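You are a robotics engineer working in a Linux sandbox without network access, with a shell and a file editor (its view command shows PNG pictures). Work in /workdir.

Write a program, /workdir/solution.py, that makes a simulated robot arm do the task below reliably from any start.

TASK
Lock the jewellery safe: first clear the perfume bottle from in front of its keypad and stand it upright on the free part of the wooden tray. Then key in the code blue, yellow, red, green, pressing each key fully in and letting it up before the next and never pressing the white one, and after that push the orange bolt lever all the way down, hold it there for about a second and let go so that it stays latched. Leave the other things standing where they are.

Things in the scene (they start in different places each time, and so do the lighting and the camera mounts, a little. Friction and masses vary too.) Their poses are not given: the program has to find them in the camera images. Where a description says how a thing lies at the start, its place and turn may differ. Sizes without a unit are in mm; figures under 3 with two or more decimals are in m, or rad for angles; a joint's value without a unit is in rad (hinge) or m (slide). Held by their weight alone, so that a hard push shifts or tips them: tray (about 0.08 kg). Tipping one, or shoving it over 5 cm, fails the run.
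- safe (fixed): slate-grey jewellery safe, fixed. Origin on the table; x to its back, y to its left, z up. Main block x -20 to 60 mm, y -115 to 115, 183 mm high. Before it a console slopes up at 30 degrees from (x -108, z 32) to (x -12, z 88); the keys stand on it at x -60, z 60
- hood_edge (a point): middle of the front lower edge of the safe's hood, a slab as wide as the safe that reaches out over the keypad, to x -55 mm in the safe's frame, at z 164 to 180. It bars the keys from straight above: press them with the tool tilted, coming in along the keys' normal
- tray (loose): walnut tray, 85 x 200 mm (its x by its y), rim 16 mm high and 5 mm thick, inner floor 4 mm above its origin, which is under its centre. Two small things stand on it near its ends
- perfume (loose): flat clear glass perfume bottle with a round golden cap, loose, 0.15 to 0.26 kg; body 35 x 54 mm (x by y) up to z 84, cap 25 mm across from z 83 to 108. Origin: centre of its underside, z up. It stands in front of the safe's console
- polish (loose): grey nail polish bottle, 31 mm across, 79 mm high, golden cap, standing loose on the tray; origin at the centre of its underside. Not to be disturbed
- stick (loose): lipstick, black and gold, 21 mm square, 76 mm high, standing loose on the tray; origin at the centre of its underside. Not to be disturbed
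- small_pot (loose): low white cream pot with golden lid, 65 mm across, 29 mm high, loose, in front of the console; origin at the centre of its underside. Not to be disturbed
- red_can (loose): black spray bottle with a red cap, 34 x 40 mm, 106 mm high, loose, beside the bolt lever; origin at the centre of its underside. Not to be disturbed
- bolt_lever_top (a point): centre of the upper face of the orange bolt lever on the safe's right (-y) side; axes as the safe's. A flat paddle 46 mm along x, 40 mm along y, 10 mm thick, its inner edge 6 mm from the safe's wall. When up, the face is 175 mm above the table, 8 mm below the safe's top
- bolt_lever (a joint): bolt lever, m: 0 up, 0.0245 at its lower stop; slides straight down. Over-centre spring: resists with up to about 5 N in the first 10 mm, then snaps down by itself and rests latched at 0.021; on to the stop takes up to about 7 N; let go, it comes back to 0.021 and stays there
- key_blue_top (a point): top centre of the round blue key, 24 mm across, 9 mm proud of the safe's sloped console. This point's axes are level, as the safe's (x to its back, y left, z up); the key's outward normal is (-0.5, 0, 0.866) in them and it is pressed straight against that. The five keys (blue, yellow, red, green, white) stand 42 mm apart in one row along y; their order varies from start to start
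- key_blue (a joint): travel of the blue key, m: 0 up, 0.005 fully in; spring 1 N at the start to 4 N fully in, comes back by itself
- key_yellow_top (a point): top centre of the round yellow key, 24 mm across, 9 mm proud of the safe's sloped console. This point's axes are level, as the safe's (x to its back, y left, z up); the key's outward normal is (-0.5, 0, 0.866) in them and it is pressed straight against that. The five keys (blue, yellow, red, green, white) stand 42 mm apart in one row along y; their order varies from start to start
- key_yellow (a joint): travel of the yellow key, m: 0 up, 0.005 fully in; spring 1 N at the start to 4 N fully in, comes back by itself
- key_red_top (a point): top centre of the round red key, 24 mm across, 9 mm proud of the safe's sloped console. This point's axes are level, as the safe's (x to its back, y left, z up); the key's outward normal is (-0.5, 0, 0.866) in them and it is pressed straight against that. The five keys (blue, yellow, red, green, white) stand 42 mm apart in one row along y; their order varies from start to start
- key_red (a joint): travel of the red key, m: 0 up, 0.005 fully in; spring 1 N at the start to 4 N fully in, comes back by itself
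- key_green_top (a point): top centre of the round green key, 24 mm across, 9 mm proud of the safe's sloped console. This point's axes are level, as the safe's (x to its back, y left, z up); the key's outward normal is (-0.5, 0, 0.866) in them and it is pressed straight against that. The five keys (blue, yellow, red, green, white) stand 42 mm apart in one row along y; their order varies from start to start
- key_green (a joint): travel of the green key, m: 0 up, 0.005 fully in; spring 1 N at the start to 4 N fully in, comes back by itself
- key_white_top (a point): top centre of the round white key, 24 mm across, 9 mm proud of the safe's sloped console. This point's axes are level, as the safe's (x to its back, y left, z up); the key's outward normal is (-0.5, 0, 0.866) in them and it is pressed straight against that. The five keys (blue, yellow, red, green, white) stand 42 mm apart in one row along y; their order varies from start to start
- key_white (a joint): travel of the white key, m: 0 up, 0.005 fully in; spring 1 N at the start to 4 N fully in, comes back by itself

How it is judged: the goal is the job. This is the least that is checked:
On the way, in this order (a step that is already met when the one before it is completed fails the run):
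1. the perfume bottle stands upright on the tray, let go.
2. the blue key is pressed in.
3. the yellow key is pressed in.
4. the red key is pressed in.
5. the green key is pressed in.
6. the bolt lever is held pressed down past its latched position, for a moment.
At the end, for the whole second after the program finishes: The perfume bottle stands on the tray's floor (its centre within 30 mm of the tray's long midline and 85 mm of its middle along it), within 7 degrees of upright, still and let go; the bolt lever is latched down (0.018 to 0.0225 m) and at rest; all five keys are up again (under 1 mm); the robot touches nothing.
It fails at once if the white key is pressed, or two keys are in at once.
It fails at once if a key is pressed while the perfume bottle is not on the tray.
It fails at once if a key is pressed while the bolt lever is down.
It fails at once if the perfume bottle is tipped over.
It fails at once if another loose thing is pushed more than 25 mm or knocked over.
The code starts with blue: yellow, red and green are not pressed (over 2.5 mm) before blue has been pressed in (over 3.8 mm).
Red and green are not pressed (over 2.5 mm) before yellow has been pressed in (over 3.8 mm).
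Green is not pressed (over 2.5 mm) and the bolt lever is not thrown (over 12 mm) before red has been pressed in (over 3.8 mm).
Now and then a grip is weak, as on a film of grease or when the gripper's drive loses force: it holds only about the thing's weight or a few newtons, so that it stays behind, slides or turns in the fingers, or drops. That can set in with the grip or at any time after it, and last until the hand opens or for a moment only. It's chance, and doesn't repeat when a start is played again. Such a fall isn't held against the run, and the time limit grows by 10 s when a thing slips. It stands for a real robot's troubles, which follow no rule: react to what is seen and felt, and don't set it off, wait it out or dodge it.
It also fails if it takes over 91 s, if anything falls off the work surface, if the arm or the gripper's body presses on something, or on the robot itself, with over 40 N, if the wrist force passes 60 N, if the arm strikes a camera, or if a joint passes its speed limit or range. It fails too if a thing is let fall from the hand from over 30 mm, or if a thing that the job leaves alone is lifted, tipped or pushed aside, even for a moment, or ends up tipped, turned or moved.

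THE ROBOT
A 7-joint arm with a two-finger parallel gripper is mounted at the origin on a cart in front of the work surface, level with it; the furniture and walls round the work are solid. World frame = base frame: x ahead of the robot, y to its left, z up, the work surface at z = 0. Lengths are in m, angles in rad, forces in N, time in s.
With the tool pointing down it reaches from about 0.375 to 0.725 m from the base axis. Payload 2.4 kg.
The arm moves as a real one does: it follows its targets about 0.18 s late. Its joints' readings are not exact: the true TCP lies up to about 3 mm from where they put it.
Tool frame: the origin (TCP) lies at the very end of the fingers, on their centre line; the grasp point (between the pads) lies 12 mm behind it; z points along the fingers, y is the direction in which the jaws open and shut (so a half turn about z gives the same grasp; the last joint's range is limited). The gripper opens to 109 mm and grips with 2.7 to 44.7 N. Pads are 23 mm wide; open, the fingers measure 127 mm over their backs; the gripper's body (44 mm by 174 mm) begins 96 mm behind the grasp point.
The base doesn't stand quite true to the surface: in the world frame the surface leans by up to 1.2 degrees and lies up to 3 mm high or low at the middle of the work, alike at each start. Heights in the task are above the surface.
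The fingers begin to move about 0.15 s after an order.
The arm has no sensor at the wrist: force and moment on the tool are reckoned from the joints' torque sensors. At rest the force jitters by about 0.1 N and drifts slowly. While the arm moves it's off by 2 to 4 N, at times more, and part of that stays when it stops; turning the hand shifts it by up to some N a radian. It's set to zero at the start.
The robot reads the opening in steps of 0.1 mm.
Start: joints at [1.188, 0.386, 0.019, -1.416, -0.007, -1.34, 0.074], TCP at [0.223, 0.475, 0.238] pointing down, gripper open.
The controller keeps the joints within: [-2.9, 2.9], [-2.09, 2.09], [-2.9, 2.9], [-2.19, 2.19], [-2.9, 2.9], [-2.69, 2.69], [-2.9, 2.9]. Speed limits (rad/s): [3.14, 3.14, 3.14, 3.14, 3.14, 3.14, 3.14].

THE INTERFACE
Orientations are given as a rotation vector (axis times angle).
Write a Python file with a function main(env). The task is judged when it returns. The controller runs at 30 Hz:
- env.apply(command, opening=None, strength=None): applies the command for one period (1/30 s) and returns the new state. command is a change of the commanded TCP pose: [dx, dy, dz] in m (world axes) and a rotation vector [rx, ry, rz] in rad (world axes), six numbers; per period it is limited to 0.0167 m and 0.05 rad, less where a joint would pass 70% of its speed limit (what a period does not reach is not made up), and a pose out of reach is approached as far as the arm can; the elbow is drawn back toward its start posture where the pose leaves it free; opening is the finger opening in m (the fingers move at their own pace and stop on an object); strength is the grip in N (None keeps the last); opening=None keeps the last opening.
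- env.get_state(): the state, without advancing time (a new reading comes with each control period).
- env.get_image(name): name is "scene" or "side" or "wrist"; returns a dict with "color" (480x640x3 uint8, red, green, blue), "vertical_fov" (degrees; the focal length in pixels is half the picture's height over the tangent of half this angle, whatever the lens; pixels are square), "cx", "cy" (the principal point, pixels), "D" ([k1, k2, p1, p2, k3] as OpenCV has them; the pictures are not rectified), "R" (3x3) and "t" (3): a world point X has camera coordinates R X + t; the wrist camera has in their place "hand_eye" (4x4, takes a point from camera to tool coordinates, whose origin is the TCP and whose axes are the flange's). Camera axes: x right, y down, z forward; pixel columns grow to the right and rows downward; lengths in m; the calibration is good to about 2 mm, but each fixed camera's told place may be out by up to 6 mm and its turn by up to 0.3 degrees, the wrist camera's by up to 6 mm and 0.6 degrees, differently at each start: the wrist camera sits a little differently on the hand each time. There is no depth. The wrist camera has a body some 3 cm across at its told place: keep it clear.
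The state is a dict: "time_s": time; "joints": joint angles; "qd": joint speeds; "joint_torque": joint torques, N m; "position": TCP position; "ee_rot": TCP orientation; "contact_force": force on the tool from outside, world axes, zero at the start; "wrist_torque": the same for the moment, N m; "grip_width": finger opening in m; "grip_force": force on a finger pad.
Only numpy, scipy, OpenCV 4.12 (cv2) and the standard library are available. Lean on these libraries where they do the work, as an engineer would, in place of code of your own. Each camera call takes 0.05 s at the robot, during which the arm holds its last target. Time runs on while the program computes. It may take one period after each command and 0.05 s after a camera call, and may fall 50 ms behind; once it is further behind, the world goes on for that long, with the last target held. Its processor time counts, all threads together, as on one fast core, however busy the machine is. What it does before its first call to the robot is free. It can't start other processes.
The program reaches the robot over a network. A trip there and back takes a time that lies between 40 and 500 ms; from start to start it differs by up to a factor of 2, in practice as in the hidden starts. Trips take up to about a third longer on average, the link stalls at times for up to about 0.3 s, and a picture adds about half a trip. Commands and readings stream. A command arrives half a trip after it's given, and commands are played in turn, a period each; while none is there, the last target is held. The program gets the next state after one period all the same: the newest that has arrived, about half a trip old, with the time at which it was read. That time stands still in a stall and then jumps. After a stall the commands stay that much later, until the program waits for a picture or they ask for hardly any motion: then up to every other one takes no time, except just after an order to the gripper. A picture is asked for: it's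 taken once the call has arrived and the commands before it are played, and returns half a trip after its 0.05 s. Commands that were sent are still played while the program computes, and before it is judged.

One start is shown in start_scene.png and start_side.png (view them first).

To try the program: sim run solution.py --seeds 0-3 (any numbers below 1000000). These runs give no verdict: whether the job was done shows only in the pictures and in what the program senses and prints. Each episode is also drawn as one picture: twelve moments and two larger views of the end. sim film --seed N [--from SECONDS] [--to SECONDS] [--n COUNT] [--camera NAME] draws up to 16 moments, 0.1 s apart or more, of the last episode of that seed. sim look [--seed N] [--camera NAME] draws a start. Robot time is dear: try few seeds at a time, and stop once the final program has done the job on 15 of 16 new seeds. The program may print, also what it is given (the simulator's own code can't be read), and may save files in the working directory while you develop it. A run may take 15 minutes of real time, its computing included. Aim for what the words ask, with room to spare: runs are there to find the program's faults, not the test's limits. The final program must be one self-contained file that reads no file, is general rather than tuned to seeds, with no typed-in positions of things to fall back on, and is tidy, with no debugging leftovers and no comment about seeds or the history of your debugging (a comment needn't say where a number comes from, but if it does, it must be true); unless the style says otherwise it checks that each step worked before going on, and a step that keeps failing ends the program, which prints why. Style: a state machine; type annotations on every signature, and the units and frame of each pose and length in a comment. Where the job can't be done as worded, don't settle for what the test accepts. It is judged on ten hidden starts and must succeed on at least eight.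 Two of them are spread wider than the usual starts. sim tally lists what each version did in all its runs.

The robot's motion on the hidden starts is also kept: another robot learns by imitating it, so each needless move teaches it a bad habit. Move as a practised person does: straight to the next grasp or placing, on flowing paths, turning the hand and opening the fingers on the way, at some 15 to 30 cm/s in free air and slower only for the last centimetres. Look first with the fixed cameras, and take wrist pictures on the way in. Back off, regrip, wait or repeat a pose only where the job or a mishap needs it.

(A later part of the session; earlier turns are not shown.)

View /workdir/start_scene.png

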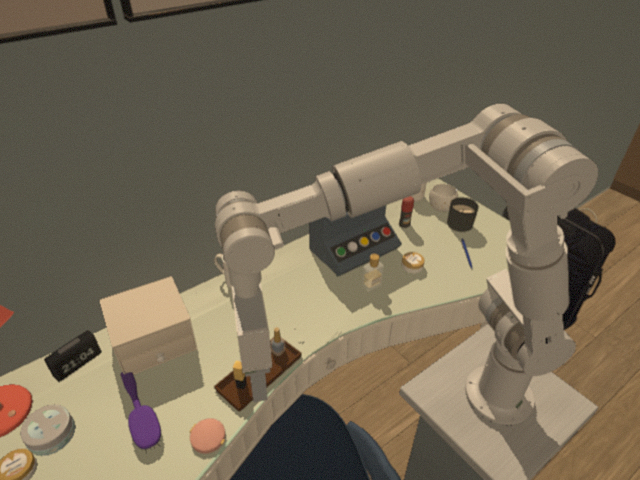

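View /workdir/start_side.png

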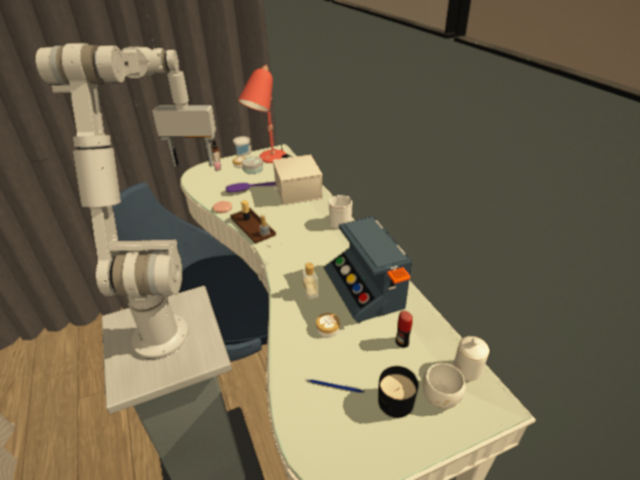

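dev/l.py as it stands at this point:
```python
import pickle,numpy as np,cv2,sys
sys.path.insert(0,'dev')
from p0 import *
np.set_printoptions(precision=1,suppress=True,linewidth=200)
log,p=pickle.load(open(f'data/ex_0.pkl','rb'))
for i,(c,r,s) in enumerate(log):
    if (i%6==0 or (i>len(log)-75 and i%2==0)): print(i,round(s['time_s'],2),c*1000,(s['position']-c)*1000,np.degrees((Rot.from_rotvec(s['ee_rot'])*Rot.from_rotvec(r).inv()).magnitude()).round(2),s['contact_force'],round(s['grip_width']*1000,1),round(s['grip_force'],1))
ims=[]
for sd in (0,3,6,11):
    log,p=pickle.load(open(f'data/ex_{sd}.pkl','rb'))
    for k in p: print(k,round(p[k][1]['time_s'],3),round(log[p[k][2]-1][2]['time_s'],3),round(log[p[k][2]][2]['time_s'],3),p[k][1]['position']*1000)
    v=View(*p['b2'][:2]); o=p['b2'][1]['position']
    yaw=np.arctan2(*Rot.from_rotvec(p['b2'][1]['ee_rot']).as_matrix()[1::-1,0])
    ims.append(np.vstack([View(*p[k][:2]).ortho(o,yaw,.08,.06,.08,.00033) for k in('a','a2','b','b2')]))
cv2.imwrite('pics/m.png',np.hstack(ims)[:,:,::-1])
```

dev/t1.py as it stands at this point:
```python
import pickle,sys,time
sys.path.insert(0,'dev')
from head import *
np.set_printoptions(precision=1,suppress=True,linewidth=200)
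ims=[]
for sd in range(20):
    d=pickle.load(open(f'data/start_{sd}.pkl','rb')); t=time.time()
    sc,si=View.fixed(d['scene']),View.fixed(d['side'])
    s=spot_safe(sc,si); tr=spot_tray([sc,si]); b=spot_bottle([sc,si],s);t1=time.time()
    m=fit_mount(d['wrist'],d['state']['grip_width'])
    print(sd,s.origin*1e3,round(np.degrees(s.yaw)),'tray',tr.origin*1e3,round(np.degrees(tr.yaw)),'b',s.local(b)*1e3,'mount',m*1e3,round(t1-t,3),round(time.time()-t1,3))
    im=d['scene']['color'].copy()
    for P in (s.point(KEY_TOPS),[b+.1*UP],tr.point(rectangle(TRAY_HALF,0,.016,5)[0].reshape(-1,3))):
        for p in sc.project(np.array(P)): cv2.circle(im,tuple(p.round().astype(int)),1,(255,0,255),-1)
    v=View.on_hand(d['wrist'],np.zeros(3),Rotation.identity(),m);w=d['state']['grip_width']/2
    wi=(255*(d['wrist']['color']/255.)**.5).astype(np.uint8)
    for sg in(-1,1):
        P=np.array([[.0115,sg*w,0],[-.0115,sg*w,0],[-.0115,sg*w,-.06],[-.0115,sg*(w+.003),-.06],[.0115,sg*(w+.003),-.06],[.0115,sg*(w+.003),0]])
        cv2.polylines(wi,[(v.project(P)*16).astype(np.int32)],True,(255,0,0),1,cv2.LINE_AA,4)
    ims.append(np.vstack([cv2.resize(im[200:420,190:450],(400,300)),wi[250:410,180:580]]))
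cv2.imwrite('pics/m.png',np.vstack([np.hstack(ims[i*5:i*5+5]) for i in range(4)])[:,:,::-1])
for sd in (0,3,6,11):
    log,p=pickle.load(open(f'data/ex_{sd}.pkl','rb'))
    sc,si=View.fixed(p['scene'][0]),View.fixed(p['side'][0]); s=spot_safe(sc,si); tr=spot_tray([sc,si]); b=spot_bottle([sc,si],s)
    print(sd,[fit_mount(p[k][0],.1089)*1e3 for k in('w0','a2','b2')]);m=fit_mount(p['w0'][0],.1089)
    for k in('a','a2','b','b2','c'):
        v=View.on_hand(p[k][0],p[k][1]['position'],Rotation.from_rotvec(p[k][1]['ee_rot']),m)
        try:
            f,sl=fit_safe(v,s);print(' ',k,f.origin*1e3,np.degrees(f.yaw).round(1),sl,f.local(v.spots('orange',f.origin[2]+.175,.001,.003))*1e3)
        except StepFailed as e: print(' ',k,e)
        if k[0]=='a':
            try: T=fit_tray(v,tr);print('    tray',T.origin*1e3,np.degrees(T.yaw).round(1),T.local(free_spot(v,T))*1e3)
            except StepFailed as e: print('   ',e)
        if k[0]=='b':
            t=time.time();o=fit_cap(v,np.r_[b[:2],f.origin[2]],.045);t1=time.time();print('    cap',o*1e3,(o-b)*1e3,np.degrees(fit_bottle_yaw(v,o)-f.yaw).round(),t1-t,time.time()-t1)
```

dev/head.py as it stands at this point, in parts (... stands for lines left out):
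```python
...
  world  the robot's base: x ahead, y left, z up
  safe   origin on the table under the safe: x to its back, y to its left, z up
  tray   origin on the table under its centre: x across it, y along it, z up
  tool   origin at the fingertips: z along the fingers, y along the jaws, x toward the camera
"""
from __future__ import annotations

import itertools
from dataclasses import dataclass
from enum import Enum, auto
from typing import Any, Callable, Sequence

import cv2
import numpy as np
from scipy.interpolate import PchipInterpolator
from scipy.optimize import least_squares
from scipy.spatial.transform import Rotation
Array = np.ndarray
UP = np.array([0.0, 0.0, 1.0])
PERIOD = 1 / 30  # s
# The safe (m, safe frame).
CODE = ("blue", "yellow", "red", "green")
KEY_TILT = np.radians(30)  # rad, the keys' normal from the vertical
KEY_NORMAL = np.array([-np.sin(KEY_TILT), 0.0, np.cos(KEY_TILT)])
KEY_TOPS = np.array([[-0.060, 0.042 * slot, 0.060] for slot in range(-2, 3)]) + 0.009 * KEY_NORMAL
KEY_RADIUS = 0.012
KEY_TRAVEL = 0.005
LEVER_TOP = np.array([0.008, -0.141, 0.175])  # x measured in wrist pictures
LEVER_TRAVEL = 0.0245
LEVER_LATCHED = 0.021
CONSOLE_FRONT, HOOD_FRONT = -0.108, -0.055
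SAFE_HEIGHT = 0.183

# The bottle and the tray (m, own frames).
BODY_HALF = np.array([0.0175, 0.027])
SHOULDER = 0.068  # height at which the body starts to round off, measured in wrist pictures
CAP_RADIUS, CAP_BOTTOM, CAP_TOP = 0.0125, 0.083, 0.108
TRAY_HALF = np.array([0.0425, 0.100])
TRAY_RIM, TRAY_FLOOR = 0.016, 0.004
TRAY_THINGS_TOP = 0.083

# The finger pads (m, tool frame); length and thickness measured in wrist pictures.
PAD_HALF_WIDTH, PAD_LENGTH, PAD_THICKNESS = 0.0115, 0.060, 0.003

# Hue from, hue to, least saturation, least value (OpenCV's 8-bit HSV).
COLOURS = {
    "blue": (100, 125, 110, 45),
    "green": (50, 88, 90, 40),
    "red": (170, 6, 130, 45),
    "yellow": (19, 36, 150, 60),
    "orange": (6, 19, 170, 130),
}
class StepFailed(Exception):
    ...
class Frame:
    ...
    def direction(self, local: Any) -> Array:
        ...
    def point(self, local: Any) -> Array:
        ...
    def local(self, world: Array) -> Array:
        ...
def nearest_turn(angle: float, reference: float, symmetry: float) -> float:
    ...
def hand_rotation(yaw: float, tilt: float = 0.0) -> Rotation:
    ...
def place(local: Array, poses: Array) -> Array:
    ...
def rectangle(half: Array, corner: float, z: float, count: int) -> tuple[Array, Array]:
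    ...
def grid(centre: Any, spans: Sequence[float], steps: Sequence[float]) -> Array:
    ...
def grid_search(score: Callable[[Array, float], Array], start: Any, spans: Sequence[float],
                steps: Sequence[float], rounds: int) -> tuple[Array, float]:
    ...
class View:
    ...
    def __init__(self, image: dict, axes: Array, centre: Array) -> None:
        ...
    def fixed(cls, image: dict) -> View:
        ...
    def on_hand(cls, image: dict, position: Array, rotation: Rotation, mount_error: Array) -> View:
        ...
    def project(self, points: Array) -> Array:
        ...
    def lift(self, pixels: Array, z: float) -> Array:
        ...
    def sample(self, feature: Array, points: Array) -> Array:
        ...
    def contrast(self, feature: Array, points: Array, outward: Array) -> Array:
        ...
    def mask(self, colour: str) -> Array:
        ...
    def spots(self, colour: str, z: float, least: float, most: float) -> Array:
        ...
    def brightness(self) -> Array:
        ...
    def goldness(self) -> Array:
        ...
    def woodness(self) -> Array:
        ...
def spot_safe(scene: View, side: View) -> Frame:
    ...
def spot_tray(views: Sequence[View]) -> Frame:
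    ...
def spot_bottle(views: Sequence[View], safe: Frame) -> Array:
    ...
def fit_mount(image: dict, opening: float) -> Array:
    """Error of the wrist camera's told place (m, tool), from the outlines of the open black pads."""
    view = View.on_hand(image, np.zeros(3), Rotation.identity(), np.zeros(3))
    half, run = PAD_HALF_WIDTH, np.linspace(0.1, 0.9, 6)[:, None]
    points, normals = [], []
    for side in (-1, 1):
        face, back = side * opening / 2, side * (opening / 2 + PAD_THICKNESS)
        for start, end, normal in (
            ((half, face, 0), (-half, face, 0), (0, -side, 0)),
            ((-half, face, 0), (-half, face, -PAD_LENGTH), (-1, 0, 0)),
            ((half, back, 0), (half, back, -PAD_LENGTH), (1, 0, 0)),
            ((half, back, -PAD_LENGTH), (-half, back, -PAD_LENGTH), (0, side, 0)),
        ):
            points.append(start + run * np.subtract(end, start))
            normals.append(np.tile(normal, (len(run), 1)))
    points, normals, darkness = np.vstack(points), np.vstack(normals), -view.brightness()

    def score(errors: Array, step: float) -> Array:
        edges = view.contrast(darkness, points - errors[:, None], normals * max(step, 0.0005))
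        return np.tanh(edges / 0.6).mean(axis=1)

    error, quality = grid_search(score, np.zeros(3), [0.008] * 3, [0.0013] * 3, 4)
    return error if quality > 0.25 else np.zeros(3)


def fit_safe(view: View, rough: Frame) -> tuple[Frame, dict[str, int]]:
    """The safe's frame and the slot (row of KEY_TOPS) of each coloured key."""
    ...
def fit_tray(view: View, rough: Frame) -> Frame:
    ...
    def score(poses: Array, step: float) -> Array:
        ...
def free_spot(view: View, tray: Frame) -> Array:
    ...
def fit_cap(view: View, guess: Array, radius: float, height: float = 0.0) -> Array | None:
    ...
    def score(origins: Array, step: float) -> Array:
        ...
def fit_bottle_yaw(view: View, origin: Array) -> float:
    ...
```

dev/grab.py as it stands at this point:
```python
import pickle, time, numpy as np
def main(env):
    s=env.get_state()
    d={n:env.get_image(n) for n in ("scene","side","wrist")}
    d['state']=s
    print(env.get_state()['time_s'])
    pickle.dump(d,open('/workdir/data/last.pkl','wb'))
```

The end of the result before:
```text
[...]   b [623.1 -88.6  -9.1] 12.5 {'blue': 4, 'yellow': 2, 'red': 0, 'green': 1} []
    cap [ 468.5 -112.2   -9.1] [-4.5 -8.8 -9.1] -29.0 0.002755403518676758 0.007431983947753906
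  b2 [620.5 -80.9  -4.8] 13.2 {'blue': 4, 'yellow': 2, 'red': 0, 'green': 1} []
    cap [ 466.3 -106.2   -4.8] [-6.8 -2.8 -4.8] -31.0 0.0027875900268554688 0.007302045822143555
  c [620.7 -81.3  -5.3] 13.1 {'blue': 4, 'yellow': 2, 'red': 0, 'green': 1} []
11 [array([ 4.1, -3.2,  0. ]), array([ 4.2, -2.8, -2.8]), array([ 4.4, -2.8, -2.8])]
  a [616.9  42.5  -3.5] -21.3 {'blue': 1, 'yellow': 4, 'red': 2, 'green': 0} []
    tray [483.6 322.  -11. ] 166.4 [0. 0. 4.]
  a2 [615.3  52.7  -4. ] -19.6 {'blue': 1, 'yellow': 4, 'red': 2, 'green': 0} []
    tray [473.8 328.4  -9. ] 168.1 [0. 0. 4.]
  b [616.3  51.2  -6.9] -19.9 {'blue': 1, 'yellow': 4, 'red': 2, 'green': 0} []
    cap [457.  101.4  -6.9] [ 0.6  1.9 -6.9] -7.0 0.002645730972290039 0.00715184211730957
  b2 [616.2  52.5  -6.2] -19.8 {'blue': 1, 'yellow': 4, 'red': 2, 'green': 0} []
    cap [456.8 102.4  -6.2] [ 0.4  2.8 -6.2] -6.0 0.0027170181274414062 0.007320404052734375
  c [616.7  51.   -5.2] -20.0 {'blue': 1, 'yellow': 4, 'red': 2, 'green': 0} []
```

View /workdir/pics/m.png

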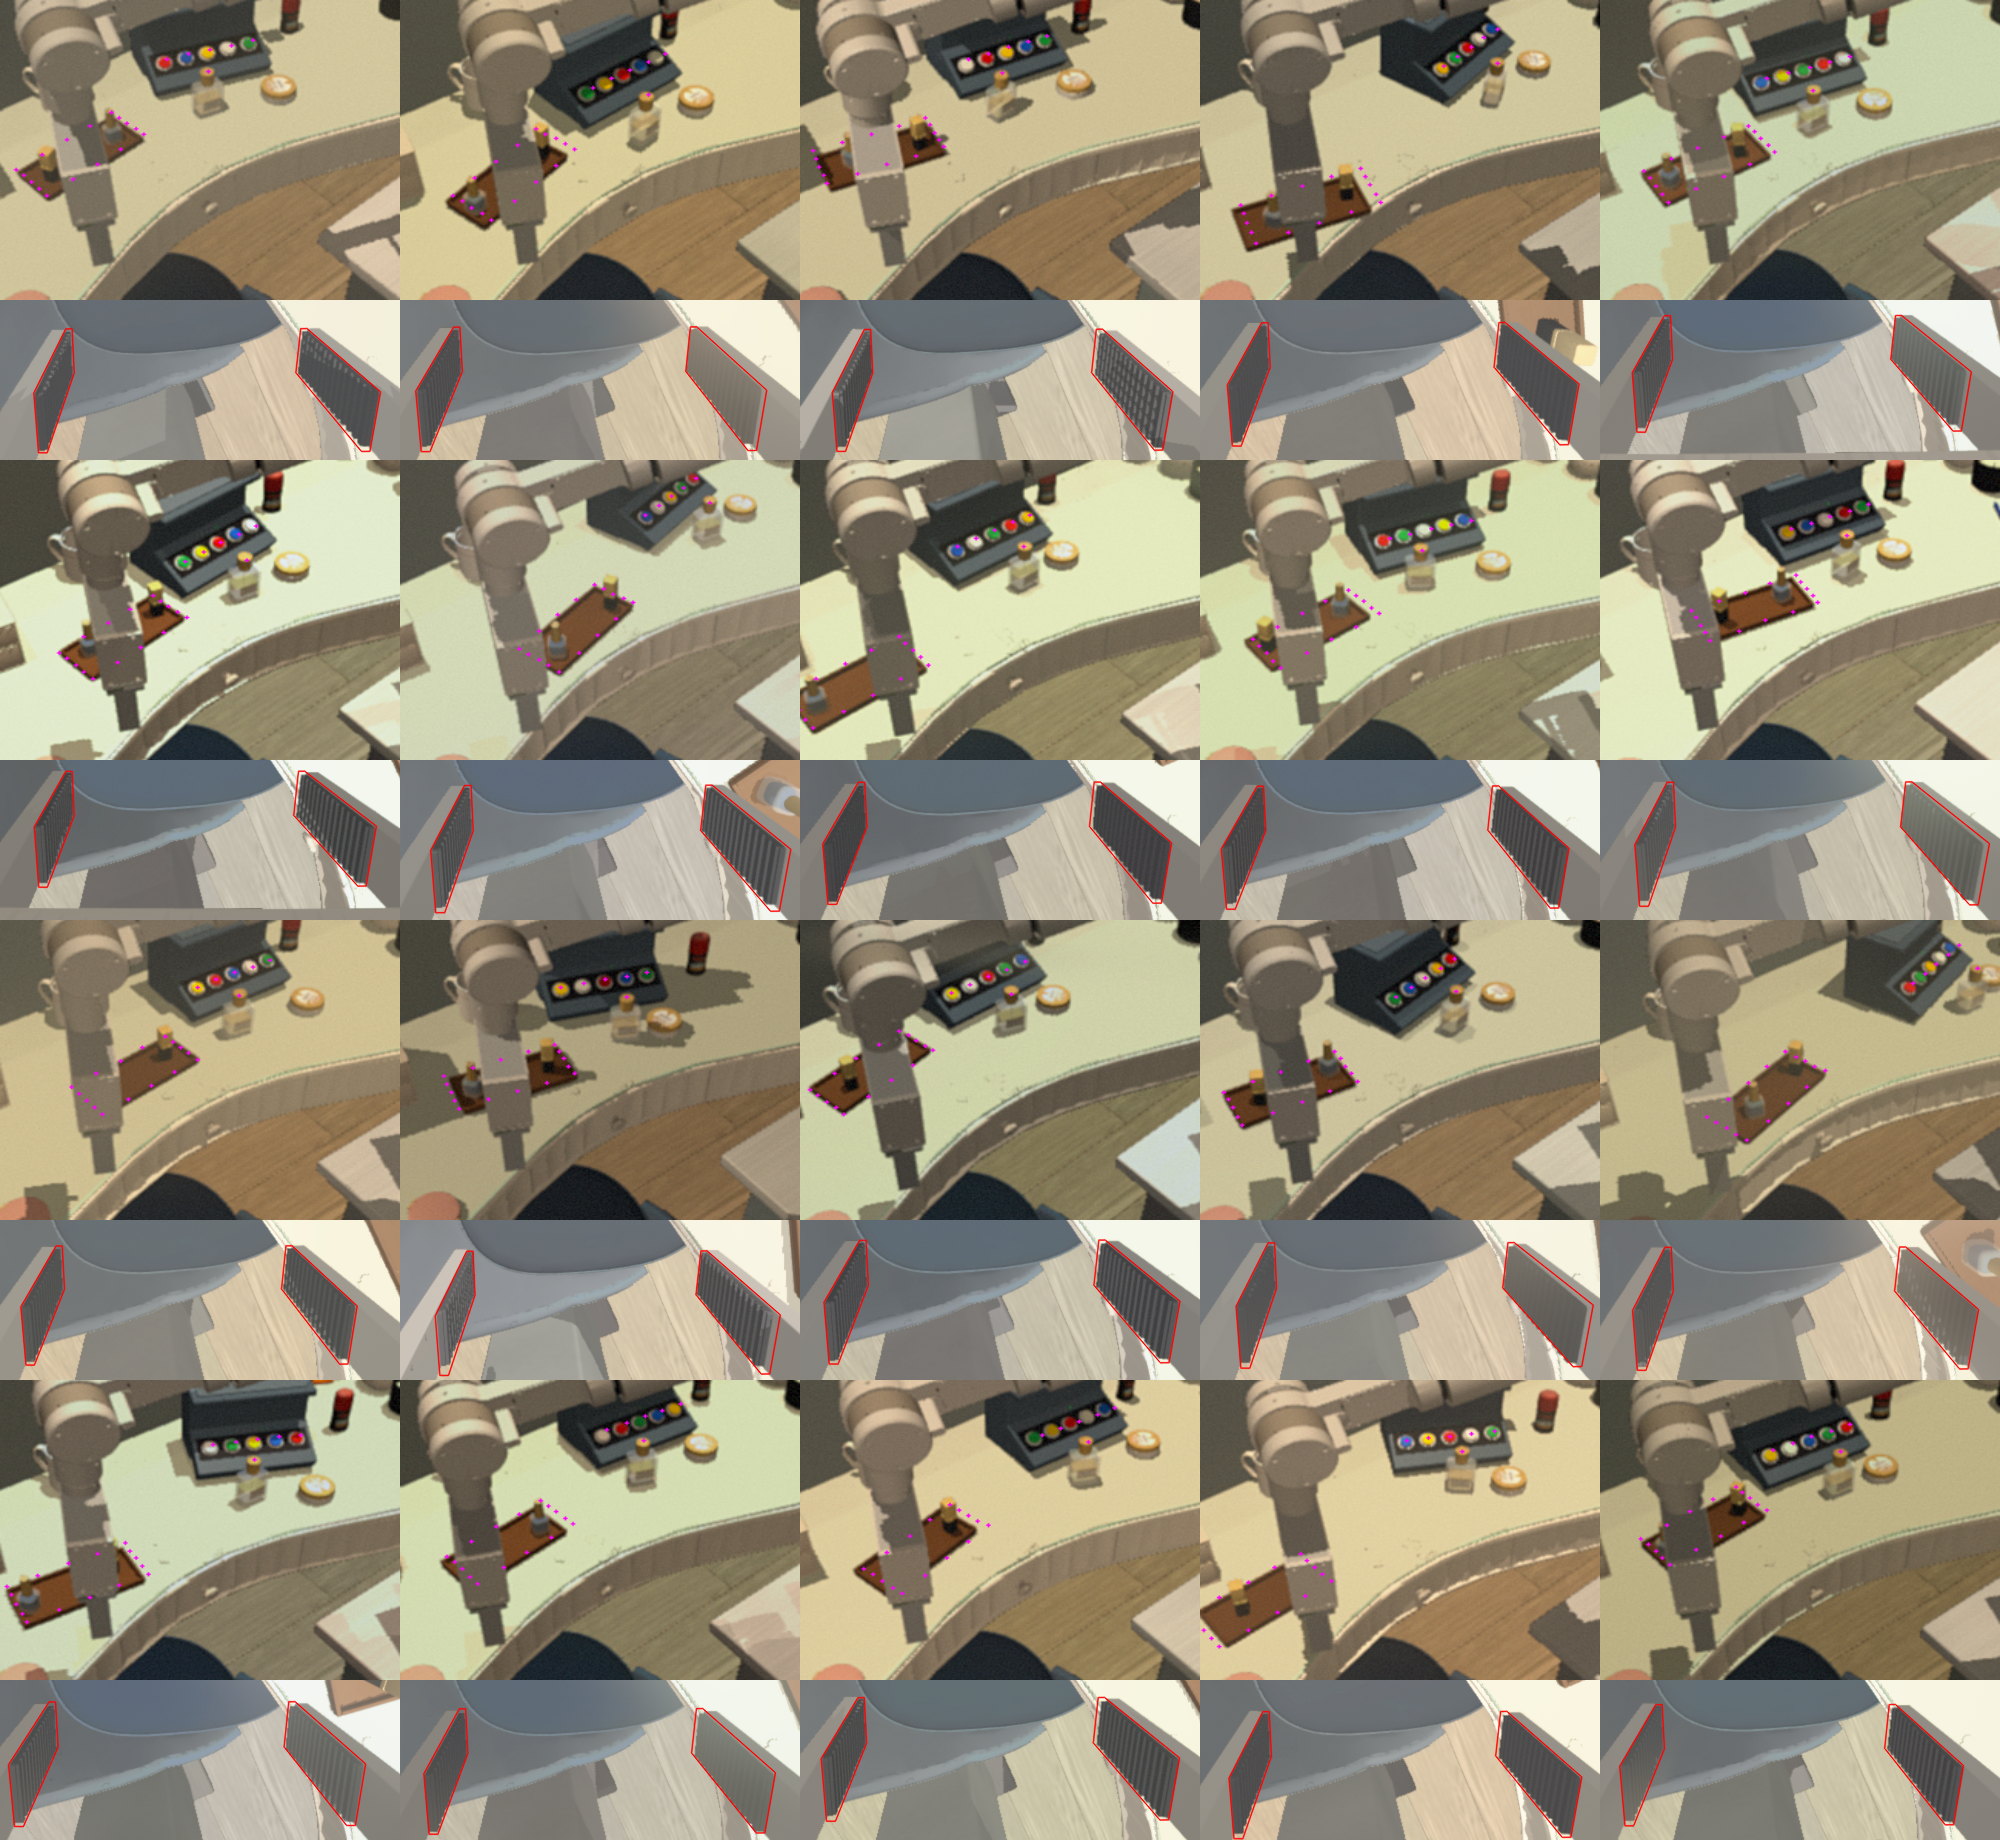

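```bash
cd /workdir; sed -i 's/LEVER_TOP = np.array(\[0.008/LEVER_TOP = np.array([0.003/' dev/head.py; cat > dev/t2.py <<'E'
import pickle,sys,time
sys.path.insert(0,'dev')
import head
from head import *
from scipy.interpolate import CubicSpline
np.set_printoptions(precision=1,suppress=True,linewidth=200)
for sd in (0,3,6,11):
    log,p=pickle.load(open(f'data/ex_{sd}.pkl','rb'))
    sc,si=View.fixed(p['scene'][0]),View.fixed(p['side'][0]); s=spot_safe(sc,si);m=fit_mount(p['w0'][0],.1089)
    for k in 'ab':
        ref=fit_safe(View.on_hand(p[k+'2'][0],p[k+'2'][1]['position'],Rotation.from_rotvec(p[k+'2'][1]['ee_rot']),m),s)[0]
        im,st,n=p[k]
        S={x['time_s']:x for x in [l[2] for l in log[n-6:n]]+[st]+[log[n][2]]}; T=sorted(S)
        R0=Rotation.from_rotvec(st['ee_rot'])
        Y=[np.r_[S[t]['position'],(Rotation.from_rotvec(S[t]['ee_rot'])*R0.inv()).as_rotvec()] for t in T]
        f=PchipInterpolator(T,Y);out=[]
        for d in np.arange(0,.2,.02):
            y=f(st['time_s']-d);o=fit_safe(View.on_hand(im,y[:3],Rotation.from_rotvec(y[3:])*R0,m),s)[0]
            out.append(np.linalg.norm(o.origin-ref.origin)*1e3)
        print(sd,k,round(st['time_s']-log[n-1][2]['time_s'],3),np.array(out))
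D=[pickle.load(open(f'data/start_{sd}.pkl','rb')) for sd in range(20)]
gs=head.grid_search;Q=[]
def g(*a):
    r=gs(*a);Q.append(r[1]);return r
head.grid_search=g
for hw in(.0105,.011,.0115):
  for L in(.056,.058,.06):
    for th in(.0025,.003):
        head.PAD_HALF_WIDTH,head.PAD_LENGTH,head.PAD_THICKNESS=hw,L,th;Q.clear()
        M=np.array([fit_mount(d['wrist'],.10886) for d in D])*1e3
        print(hw,L,th,round(np.mean(Q),3),round(min(Q),3),M.mean(0),M.std(0),np.linalg.norm(M,axis=1).max().round(1))
log,p=pickle.load(open(f'data/ex_0.pkl','rb'))
sc,si=View.fixed(p['scene'][0]),View.fixed(p['side'][0]); s=spot_safe(sc,si);m=fit_mount(p['w0'][0],.1089)
v=View.on_hand(p['c'][0],p['c'][1]['position'],Rotation.from_rotvec(p['c'][1]['ee_rot']),m);f=fit_safe(v,s)[0]
ys,xs=np.nonzero(v.mask('orange')[:150,500:]);P=f.local(v.lift(np.c_[xs+500,ys].astype(float),f.origin[2]+.175));print(P.min(0)*1e3,P.max(0)*1e3)
E
python3 dev/t2.py
```

```text
0 a 0.267 [13.7 12.5 10.7  8.2  5.3  1.9  2.   6.2 10.7 15.5]
0 b 0.208 [10.9  8.9  6.3  3.4  0.8  3.9  7.9 12.1 16.5 21.1]
3 a 0.208 [16.3 14.  11.   7.4  3.4  1.5  6.  11.2 16.5 22.1]
3 b 0.208 [10.8  8.7  6.1  3.1  1.4  4.7  8.8 13.2 17.8 22.4]
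Traceback (most recent call last):
  File "/workdir/dev/t2.py", line 18, in <module>
    y=f(st['time_s']-d);o=fit_safe(View.on_hand(im,y[:3],Rotation.from_rotvec(y[3:])*R0,m),s)[0]
                          ~~~~~~~~^^^^^^^^^^^^^^^^^^^^^^^^^^^^^^^^^^^^^^^^^^^^^^^^^^^^^^^^^^^
  File "/workdir/dev/head.py", line 321, in fit_safe
    raise StepFailed(f"the {colour} key is not seen")
head.StepFailed: the blue key is not seen
```

```bash
cd /workdir; sed -i 's/np.arange(0,.2,.02)/np.arange(.05,.125,.01)/' dev/t2.py; python3 dev/t2.py
```

```text
0 a 0.267 [9.5 8.2 6.8 5.3 3.7 1.9 0.5 2. ]
0 b 0.208 [4.9 3.4 1.8 0.8 2.1 3.9 5.8 7.9]
3 a 0.208 [9.3 7.4 5.5 3.4 1.5 1.5 3.6 6. ]
3 b 0.208 [4.7 3.1 1.7 1.4 2.8 4.7 6.7 8.8]
6 a 0.35 [11.6  9.8  8.2  7.   6.5  7.1  8.6 10.7]
6 b 0.158 [ 3.   1.5  0.9  2.3  4.1  6.   8.  10. ]
11 a 0.15 [4.8 3.4 1.9 0.5 1.6 3.3 5.1 6.9]
11 b 0.4 [0.6 1.1 1.6 2.3 2.9 3.7 4.4 5.2]
0.0105 0.056 0.0025 0.625 0.483 [-0.3 -0.6  4.8] [2.4 2.3 2.5] 8.9
0.0105 0.056 0.003 0.662 0.542 [ 0.1 -0.8  4. ] [2.4 2.3 2.6] 8.1
0.0105 0.058 0.0025 0.64 0.51 [-0.3 -0.6  3.3] [2.4 2.3 2.5] 7.7
0.0105 0.058 0.003 0.634 0.514 [ 0.1 -0.8  2.5] [2.4 2.3 2.6] 6.9
0.0105 0.06 0.0025 0.563 0.443 [-0.3 -0.6  1.6] [2.4 2.3 2.6] 6.8
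0.0105 0.06 0.003 0.544 0.445 [ 0.1 -0.8  0.9] [2.4 2.4 2.4] 6.2
0.011 0.056 0.0025 0.645 0.53 [-0.1 -0.6  4.8] [2.4 2.3 2.5] 8.9
0.011 0.056 0.003 0.648 0.539 [ 0.2 -0.8  4. ] [2.4 2.3 2.5] 8.0
0.011 0.058 0.0025 0.66 0.544 [-0.1 -0.7  3.2] [2.4 2.3 2.5] 7.6
0.011 0.058 0.003 0.621 0.509 [ 0.2 -0.8  2.5] [2.4 2.3 2.5] 6.8
0.011 0.06 0.0025 0.577 0.463 [-0.2 -0.7  1.5] [2.4 2.3 2.4] 6.5
0.011 0.06 0.003 0.525 0.432 [ 0.3 -0.8  0.8] [2.4 2.4 2.4] 6.2
0.0115 0.056 0.0025 0.598 0.496 [-0.  -0.7  4.7] [2.4 2.3 2.5] 8.7
0.0115 0.056 0.003 0.576 0.481 [ 0.5 -0.8  3.9] [2.4 2.3 2.5] 7.9
0.0115 0.058 0.0025 0.61 0.508 [-0.1 -0.7  3.1] [2.4 2.3 2.5] 7.6
0.0115 0.058 0.003 0.547 0.449 [ 0.3 -0.9  2.3] [2.4 2.4 2.5] 6.8
0.0115 0.06 0.0025 0.523 0.427 [-0.  -0.7  1.6] [2.4 2.3 2.2] 6.3
0.0115 0.06 0.003 0.449 0.371 [ 0.3 -0.9  0.9] [2.5 2.4 2.5] 6.3
[ -20.1 -159.6  175. ] [  25.6 -119.3  175. ]
```

```bash
cd /workdir; python3 - <<'E'
s=open('dev/head.py').read()
s=s.replace("""# The finger pads (m, tool frame); length and thickness measured in wrist pictures.
PAD_HALF_WIDTH, PAD_LENGTH, PAD_THICKNESS = 0.0115, 0.060, 0.003
""","""# The hand (m, tool frame); the pads' black outline is as measured in wrist pictures.
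PAD_HALF_WIDTH, PAD_LENGTH, PAD_THICKNESS = 0.011, 0.057, 0.0028
TIP_HALF_WIDTH = 0.0115
PICTURE_AGE = 0.085  # s, how much older a picture is than the state that arrives with it (measured)

# How the job is done.
SPEED = 0.27  # m/s in free air
ACCELERATION = 0.7  # m/s^2
TURN_RATE = 1.2  # rad/s
CREEP = 0.012  # m/s when feeling for a contact
GRIP = 35.0  # N
GRASP_HEIGHT = 0.048  # m, fingertips above the bottle's underside
FINGER_ROOM = 0.030  # m, opening beyond the bottle's width
CARRY_HEIGHT = TRAY_THINGS_TOP + 0.030  # m, bottle's underside above the table
LOOK_HEIGHT = 0.150  # m, fingertips above the table for the picture of the bottle and keys
TRAVEL_HEIGHT = 0.220  # m, fingertips above the table, clear of everything
MOST_TRIES = 3
""")
s=s.replace("grid_search(score, np.zeros(3), [0.008] * 3, [0.0013] * 3, 4)","grid_search(score, np.zeros(3), [0.008, 0.008, 0.012], [0.0013] * 3, 4)")
s=s.replace("import itertools\n","import itertools\nfrom collections import Counter, deque\n")
s+='''

# ---------------------------------------------------------------- the arm


def rounded_path(corners: Sequence[Array], radius: float) -> tuple[Array, Array]:
    """Distances along, and points (m, world) of, a polyline with corners rounded over `radius` (m)."""
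    points = [corners[0]]
    t = np.linspace(0, 1, 24)[:, None]
    for before, corner, after in zip(corners, corners[1:], corners[2:]):
        entry, leave = (corner + leg * min(0.5, radius / max(np.linalg.norm(leg), 1e-9))
                        for leg in (before - corner, after - corner))
        points.extend((1 - t) ** 2 * entry + 2 * t * (1 - t) * corner + t ** 2 * leave)
    points = np.array([*points, corners[-1]])
    travelled = np.r_[0, np.cumsum(np.linalg.norm(np.diff(points, axis=0), axis=1))]
    distances = np.linspace(0, max(travelled[-1], 1e-4), 200)
    return distances, np.column_stack([np.interp(distances, travelled, axis) for axis in points.T])


def path_times(distances: Array, points: Array, angles: Array, speed: float, landing: float) -> Array:
    """When (s) each point of a path is passed, within the limits of speed, turning and acceleration.

    Near the end the speed (m/s) falls to `landing` (1/s) times the distance left.
    """
    step = distances[1]
    bend = np.linalg.norm(np.gradient(np.gradient(points, step, axis=0), step, axis=0), axis=1)
    limit = np.minimum.reduce([np.full_like(distances, speed),
                               CREEP + landing * (distances[-1] - distances),
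                               np.sqrt(ACCELERATION / (bend + 1e-6)),
                               TURN_RATE / (np.gradient(angles, step) + 1e-6)])
    limit[0] = min(limit[0], CREEP)
    reachable = limit ** 2 + 2 * ACCELERATION * np.abs(distances[:, None] - distances)
    speeds = np.sqrt(reachable.min(axis=1))
    return np.r_[0, np.cumsum(2 * step / (speeds[1:] + speeds[:-1]))]


class Arm:
    """Streams smooth motions to the robot and keeps its recent readings."""

    def __init__(self, env: Any) -> None:
        self.env = env
        self.state = env.get_state()
        self.readings = deque([self.state], maxlen=12)
        self.target = np.array(self.state["position"])  # m, world: the commanded fingertips
        self.rotation = Rotation.from_rotvec(self.state["ee_rot"])  # world: the commanded turn
        self.mount_error = np.zeros(3)  # m, tool

    @property
    def position(self) -> Array:
        """Measured fingertips (m, world)."""
        return np.asarray(self.state["position"])

    @property
    def yaw(self) -> float:
        """Commanded heading (rad, world) of the hand's camera side."""
        x, y, _ = self.rotation.apply([1, 0, 0])
        return float(np.arctan2(y, x))

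    def force(self, count: int = 2) -> Array:
        """Force on the tool (N, world), averaged over the last readings."""
        return np.mean([state["contact_force"] for state in list(self.readings)[-count:]], axis=0)

    def speed_along(self, direction: Array) -> float:
        """Measured speed (m/s) along a world direction."""
        earlier = self.readings[-3]
        return float((self.position - earlier["position"]) @ direction
                     / (self.state["time_s"] - earlier["time_s"]))

    def record(self, state: dict) -> None:
        """Keep a reading, unless the link has stalled and it is the old one again."""
        if state["time_s"] > self.state["time_s"]:
            self.state = state
            self.readings.append(state)

    def step(self, target: Array, rotation: Rotation, opening: float | None = None) -> None:
        """Command a pose (m, world) and an opening (m) for one period."""
        change = np.r_[target - self.target, (rotation * self.rotation.inv()).as_rotvec()]
        self.record(self.env.apply(change, opening=opening, strength=None if opening is None else GRIP))
        self.target, self.rotation = target, rotation

    def hold(self, seconds: float) -> None:
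        """Stay at the commanded pose."""
        for _ in range(round(seconds / PERIOD)):
            self.step(self.target, self.rotation)

    def fingers(self, opening: float, done: Callable[[], bool]) -> bool:
        """Order an opening (m) and stay until `done`; False if that does not come."""
        self.step(self.target, self.rotation, opening)
        for _ in range(round(1.6 / PERIOD)):
            self.hold(PERIOD)
            if done():
                return True
        return False

    def move(self, route: Sequence[Array], rotation: Rotation | None = None, opening: float | None = None,
             straight: tuple[float, float] = (0.0, 0.0), radius: float = 0.05, speed: float = SPEED,
             landing: float = 4.5, stop: Callable[[], bool] | None = None) -> bool:
        """Flow along a route (m, world), turning the hand and setting the opening (m) on the way.

        Neither happens in the first and last `straight` metres. False if `stop` ended the move early.
        """
        distances, points = rounded_path([self.target, *route], radius)
        start = self.rotation
        turn = np.zeros(3) if rotation is None else (rotation * start.inv()).as_rotvec()
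        first, last = np.minimum(straight, 0.4 * distances[-1])
        share = np.clip((distances - first) / (distances[-1] - first - last), 0, 1)
        share = share * share * (3 - 2 * share)
        times = path_times(distances, points, share * np.linalg.norm(turn), speed, landing)
        ticks = np.linspace(0, times[-1], int(times[-1] / PERIOD) + 2)[1:]
        for *point, turned in PchipInterpolator(times, np.column_stack([points, share]))(ticks):
            order, opening = (opening, None) if turned > 0 else (None, opening)
            self.step(np.array(point), Rotation.from_rotvec(turned * turn) * start, order)
            if stop is not None and stop():
                return False
        return True

    def bumped(self, limit: float) -> Callable[[], bool]:
        """A test for the force having grown by `limit` (N) from the least since now."""
        free = self.force(4)

        def test() -> bool:
            nonlocal free
            if np.linalg.norm(self.force()) < np.linalg.norm(free) - 5:
                free = self.force()
            return bool(np.linalg.norm(self.force() - free) > limit)

        return test

    def push(self, direction: Array, reach: float, firm: float, free: Array) -> bool:
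        """Creep up to `reach` (m) along a world direction until stopped by `firm` N more than `free`.

        The target never leads the hand by more than a few mm, which bounds the force whatever the delay.
        """
        start, depth = self.target, 0.0
        for _ in range(round((1.5 + 2 * reach / CREEP) / PERIOD)):
            reached = (self.position - start) @ direction
            resistance = (free - self.force()) @ direction
            if resistance > 2.5 * firm or (resistance > firm and self.speed_along(direction) < 0.3 * CREEP):
                return True
            if reached > reach:
                break
            depth = max(depth, min(depth + CREEP * PERIOD, reached + 0.0035))
            self.step(start + depth * direction, self.rotation)
        return False

    def look(self) -> View:
        """A wrist picture, posed where the hand was when it was taken."""
        image = self.env.get_image("wrist")
        self.record(self.env.get_state())
        times = [state["time_s"] for state in self.readings]
        poses = [np.r_[state["position"], (Rotation.from_rotvec(state["ee_rot"]) * self.rotation.inv()).as_rotvec()]
                 for state in self.readings]
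        pose = PchipInterpolator(times, poses)(times[-1] - PICTURE_AGE)
        return View.on_hand(image, pose[:3], Rotation.from_rotvec(pose[3:]) * self.rotation, self.mount_error)


# ---------------------------------------------------------------- the job


class State(Enum):
    SURVEY = auto()
    INSPECT_TRAY = auto()
    INSPECT_BOTTLE = auto()
    GRASP = auto()
    CARRY = auto()
    SET_DOWN = auto()
    RECOVER = auto()
    PRESS_KEY = auto()
    THROW_BOLT = auto()
    DONE = auto()


class Job:
    """The state machine: each state's method does one step, checks it and returns the next state."""

    safe: Frame
    tray: Frame
    bottle: Frame  # where the bottle last stood
    slots: dict[str, int]  # each coloured key's row in KEY_TOPS
    spot: Array  # m, world: where the bottle's underside goes on the tray
    width: float  # m, the opening with the bottle gripped
    hold_offset: Array  # m, tool: the held bottle's underside
    lever_up: Array  # m, world: the raised lever as the side camera sees it

    def __init__(self, env: Any) -> None:
        self.env = env
        self.arm = Arm(env)
        self.keys_left = list(CODE)
        self.key_depth_error = 0.0  # m along the keys' normal: felt less seen

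    def run(self) -> None:
        """Go through the states; a failed step is taken up again from its fallback a few times."""
        steps = {  # state: (its method, the state to fall back to)
            State.SURVEY: (self.survey, State.SURVEY),
            State.INSPECT_TRAY: (self.inspect_tray, State.INSPECT_TRAY),
            State.INSPECT_BOTTLE: (self.inspect_bottle, State.INSPECT_BOTTLE),
            State.GRASP: (self.grasp, State.RECOVER),
            State.CARRY: (self.carry, State.RECOVER),
            State.SET_DOWN: (self.set_down, State.RECOVER),
            State.RECOVER: (self.recover, State.RECOVER),
            State.PRESS_KEY: (self.press_key, State.PRESS_KEY),
            State.THROW_BOLT: (self.throw_bolt, State.THROW_BOLT),
        }
        state, failures = State.SURVEY, Counter()
        while state is not State.DONE:
            method, fallback = steps[state]
            try:
                state = method()
            except StepFailed as reason:
                failures[state] += 1
                self.say(f"{state.name} failed: {reason}")
                if failures[state] >= MOST_TRIES:
                    self.say(f"giving up: {state.name} keeps failing")
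                    return
                state = fallback
        self.say("the safe is locked")

    def say(self, message: str) -> None:
        """Print a message with the robot's time."""
        print(f"{self.arm.state['time_s']:5.1f} s  {message}")

    def round_safe(self, start: Array, end: Array) -> list[Array]:
        """A way point (m, world) by the hood's left corner, if the straight way passes too near it."""
        corner = np.array([HOOD_FRONT - 0.070, SAFE_HALF_WIDTH + 0.060])  # m, safe
        right, left = sorted(self.safe.local(np.array([start, end])), key=lambda point: point[1])
        if not right[1] < corner[1] < left[1]:
            return []
        crossing = right + (left - right) * (corner[1] - right[1]) / (left[1] - right[1])
        return [self.safe.point([*corner, crossing[2]])] if crossing[0] > corner[0] else []

    def survey(self) -> State:
        """Find everything roughly with the fixed cameras, and the wrist camera's place on the hand."""
        scene, side = (View.fixed(self.env.get_image(name)) for name in ("scene", "side"))
        self.safe = spot_safe(scene, side)
        self.tray = spot_tray([scene, side])
        self.bottle = Frame(spot_bottle([scene, side], self.safe), self.safe.yaw)
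        self.lever_up = self.safe.point(LEVER_TOP)
        self.arm.mount_error = fit_mount(self.env.get_image("wrist"), self.arm.state["grip_width"])
        return State.INSPECT_TRAY

    def inspect_tray(self) -> State:
        """Pass over the tray on the way to the bottle and find its free part."""
        legs = np.linalg.norm((np.array([self.arm.target, self.bottle.origin]) - self.tray.origin)[:, :2], axis=1)
        yaw = self.arm.yaw + (self.safe.yaw - self.arm.yaw) * legs[0] / legs.sum()
        self.arm.move([Frame(self.tray.origin, yaw).point([-0.065, 0.0, TRAVEL_HEIGHT])], hand_rotation(yaw))
        view = self.arm.look()
        self.tray = fit_tray(view, self.tray)
        self.spot = free_spot(view, self.tray)
        return State.INSPECT_BOTTLE

    def inspect_bottle(self) -> State:
        """Come down over the bottle and locate it and the keys closely."""
        above = self.bottle.origin + TRAVEL_HEIGHT * UP
        route = [above] if np.linalg.norm((above - self.arm.target)[:2]) > 0.05 else []
        self.arm.move([*route, self.bottle.origin + LOOK_HEIGHT * UP], hand_rotation(self.safe.yaw), radius=0.07)
        view = self.arm.look()
        self.safe, self.slots = fit_safe(view, self.safe)
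        self.locate_bottle(view, np.r_[self.bottle.origin[:2], self.safe.origin[2]], 0.06)
        return State.GRASP

    def locate_bottle(self, view: View, guess: Array, radius: float) -> None:
        """Find the standing bottle within `radius` (m) of `guess` (m, world)."""
        origin = fit_cap(view, guess, radius)
        if origin is None:
            raise StepFailed("no upright bottle is seen")
        self.bottle = Frame(origin, fit_bottle_yaw(view, origin))

    def grasp(self) -> State:
        """Take the bottle by the pair of faces that keeps the hand's long body clear of the hood."""
        arm = self.arm
        yaw = nearest_turn(self.bottle.yaw, arm.yaw, np.pi / 2)
        grip_point = self.bottle.origin + GRASP_HEIGHT * UP
        across = 2 * BODY_HALF[1 if abs(np.cos(yaw - self.bottle.yaw)) > 0.5 else 0]
        if not arm.move([self.bottle.origin + CAP_TOP * UP, grip_point], hand_rotation(yaw), across + FINGER_ROOM,
                        straight=(0.0, CAP_BOTTOM - GRASP_HEIGHT), speed=0.16, stop=arm.bumped(15.0)):
            raise StepFailed("the fingers met something on the way down")
        arm.fingers(0.0, lambda: min(state["grip_force"] for state in list(arm.readings)[-3:]) > 0.7 * GRIP)
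        arm.target = arm.position  # at rest: takes out the controller's standing error
        self.width = arm.state["grip_width"]
        if np.abs(self.width - 2 * BODY_HALF).min() > 0.004 or not self.holding():
            raise StepFailed(f"no firm grip: {self.width * 1000:.0f} mm, {arm.state['grip_force']:.0f} N")
        self.hold_offset = np.array([0.0, 0.0, GRASP_HEIGHT])
        return State.CARRY

    def holding(self) -> bool:
        """Whether the grip feels as it did when it closed."""
        return abs(self.arm.state["grip_width"] - self.width) < 0.002 and self.arm.state["grip_force"] > 0.4 * GRIP

    def carry(self) -> State:
        """Lift the bottle over the tray's things to just above its place, jaws across the tray."""
        arm = self.arm
        rotation = hand_rotation(nearest_turn(self.tray.yaw + np.pi / 2, np.arctan2(self.spot[1], self.spot[0]) + 0.5, np.pi))
        goal = self.spot - rotation.apply(self.hold_offset)
        level = goal[2] - TRAY_FLOOR + CARRY_HEIGHT
        lifted, over = np.r_[arm.target[:2], level], np.r_[goal[:2], level]
        route = [lifted, *self.round_safe(lifted, over), over, goal + 0.050 * UP]
        if not arm.move(route, rotation, straight=(0.07, 0.05), radius=0.045, stop=lambda: not self.holding()):
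            raise StepFailed(f"the grip changed: {arm.state['grip_width'] * 1000:.0f} mm, {arm.state['grip_force']:.0f} N")
        return State.SET_DOWN

    def set_down(self) -> State:
        """See how the bottle hangs, lower it until it stands on the tray's floor, let go and check."""
        arm = self.arm
        expected = arm.target + arm.rotation.apply(self.hold_offset)
        hanging = fit_cap(arm.look(), expected - 0.015 * UP, 0.012, 0.024)
        if hanging is None:
            raise StepFailed("the bottle is not seen in the hand")
        self.say(f"hang {(hanging-expected)*1000}")
        goal = arm.target + self.spot - hanging
        free = arm.force(6)
        arm.move([goal + 0.015 * UP, goal + 0.005 * UP], speed=0.12, stop=arm.bumped(12.0))
        landed = arm.push(-UP, 0.014, 5.0, free)
        self.say(f"landed {landed} {(arm.position-goal)*1000}")
        arm.step(np.r_[arm.target[:2], arm.position[2]], arm.rotation)
        arm.fingers(self.width + FINGER_ROOM, lambda: arm.state["grip_width"] > self.width + 0.006)
        standing = fit_cap(arm.look(), self.spot, 0.018, 0.012)
        if standing is None:
            raise StepFailed("the bottle is not seen standing on the tray")
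        self.say(f"bottle at {self.tray.local(standing)*1000}")
        return State.PRESS_KEY

    def recover(self) -> State:
        self.arm.hold(1.0); self.arm.look(); self.env.get_image("side"); self.env.get_image("scene")
        return State.DONE

    def press_key(self) -> State:
        """Press the code's next key along its normal until it bottoms."""
        arm, colour = self.arm, self.keys_left[0]
        normal = self.safe.direction(KEY_NORMAL)
        top = self.safe.point(KEY_TOPS[self.slots[colour]]) + self.key_depth_error * normal
        rotation = hand_rotation(self.safe.yaw, KEY_TILT)
        if arm.state["grip_width"] > 0.01:  # from the tray: up past the bottle's cap, then shut the fingers
            risen, before = np.r_[arm.target[:2], self.spot[2] + CAP_TOP + 0.050], top + 0.07 * normal
            arrived = arm.move([risen, *self.round_safe(risen, before), before, top + 0.001 * normal], rotation, 0.0,
                               straight=(0.07, 0.04), radius=0.04, landing=3.5, stop=arm.bumped(20.0))
        else:
            risen = arm.target + (0.022 - (arm.target - top) @ normal) * normal
            arrived = arm.move([risen, top + 0.022 * normal, top - 0.001 * normal], rotation, radius=0.016)
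        bottomed = arrived and arm.push(-normal, 0.014, 7.0, arm.force(10))
        miss = (arm.position - top) @ normal + KEY_TRAVEL
        if not bottomed or abs(miss) > 0.007:
            raise StepFailed(f"the {colour} key did not bottom where it should")
        self.key_depth_error += miss
        self.say(f"{colour} pressed in {miss*1000:.1f}")
        self.keys_left.pop(0)
        return State.PRESS_KEY if self.keys_left else State.THROW_BOLT

    def throw_bolt(self) -> State:
        """Push the lever to its stop with the fingertips' lower edge, hold it, let go and check."""
        arm = self.arm
        lower_edge = arm.rotation.apply([-TIP_HALF_WIDTH, 0.0, 0.0])
        touch = self.safe.point(LEVER_TOP) - lower_edge + self.key_depth_error * UP
        here, route = self.safe.local(arm.target), []
        if here[0] < HOOD_FRONT:  # from the keypad: out from under the hood, then up in front of it
            out = here + (here[0] - (HOOD_FRONT - 0.035)) / np.sin(KEY_TILT) * KEY_NORMAL
            route = list(self.safe.point([out, [out[0], LEVER_TOP[1], TRAVEL_HEIGHT]]))
        route.append(np.r_[touch[:2], self.safe.origin[2] + TRAVEL_HEIGHT])
        arm.move([*route, touch - (LEVER_TRAVEL - 0.006) * UP], radius=0.03, landing=2.5)
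        free = arm.force(12)
        stopped = arm.push(-UP, 0.014, 11.0, free)
        depth = touch[2] - arm.position[2]
        self.say(f"lever {stopped} {depth*1000:.1f}")
        for _ in range(round(1.1 / PERIOD)):
            excess = (arm.force() - free)[2] - 15.0  # N
            arm.step(arm.target + 1.5e-5 * excess * UP, arm.rotation)
        arm.move([touch + 0.04 * UP], speed=0.15)
        side = View.fixed(self.env.get_image("side"))
        arm.look()
        return State.DONE


def main(env: Any) -> None:
    """Do the job."""
    Job(env).run()
'''
s=s.replace("SAFE_HEIGHT = 0.183","SAFE_HALF_WIDTH = 0.115")
open('solution.py','w').write(s)
E
cat > dev/wrap.txt <<'E'


_main=main
def main(env):
    import pickle,os
    class Rec:
        def __init__(s): s.log=[];s.pics=[];s.p=np.array(env.get_state()['position'])
        def get_state(s): return env.get_state()
        def apply(s,c,**k):
            st=env.apply(c,**k);s.p=s.p+c[:3];s.log.append((s.p,k.get('opening'),st));return st
        def get_image(s,n):
            im=env.get_image(n);s.pics.append((n,im,env.get_state(),len(s.log)));return im
    r=Rec();views=[];_look=Arm.look
    def look(a):
        v=_look(a);views.append((r.pics[-1][1],v.axes,v.centre));return v
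    Arm.look=look
    j=Job(r)
    try: j.run()
    finally:
        Arm.look=_look
        d={k:((v.origin,v.yaw) if isinstance(v,Frame) else v) for k,v in j.__dict__.items() if k not in('env','arm')}
        pickle.dump(dict(log=r.log,pics=r.pics,views=views,job=d,mount=j.arm.mount_error),open('/workdir/data/last.pkl','wb'))
E
cat > dev/go.sh <<'E'
cd /workdir; cat solution.py dev/wrap.txt > dev/rec.py
for s in "$@"; do sim run dev/rec.py --seeds $s | grep -v '^1 run\|printed:'| sed 's/(forces smoothed.*limit)//'; f=data/run_$s.pkl; [ -e $f ] && mv $f data/run_${s}_$(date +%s).pkl; mv data/last.pkl $f; done
E
time bash dev/go.sh 0 3
```

```text
seed 0: ran (31.24 s)
  peaks : {'wrist_N': 35.47, 'joint_speed': 0.37}
      9.6 s  hang [ 1.125 -1.875  4.5  ]
     10.6 s  landed True [-0.27622298  0.35369307  8.7807789 ]
     11.2 s  bottle at [-1.58794904  3.51918568  9.625     ]
     15.3 s  blue pressed in 3.1
     17.4 s  yellow pressed in -0.4
     19.7 s  red pressed in 0.6
     22.9 s  green pressed in -1.2
     27.2 s  lever True 24.7
     29.9 s  the safe is locked
seed 0 drawn, picture: /workdir/pics/film_27_0.png
seed 3: ran (14.44 s)
  peaks : {'wrist_N': 14.12, 'joint_speed': 0.28}
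      9.8 s  hang [ 0.9375 -0.1875  3.    ]
     10.8 s  landed True [ 0.03352224 -0.12911186  7.46022719]
     11.5 s  SET_DOWN failed: the bottle is not seen standing on the tray
     12.7 s  the safe is locked
seed 3 drawn, picture: /workdir/pics/film_28_3.png

real	0m42.284s
user	0m0.047s
sys	0m0.026s
```

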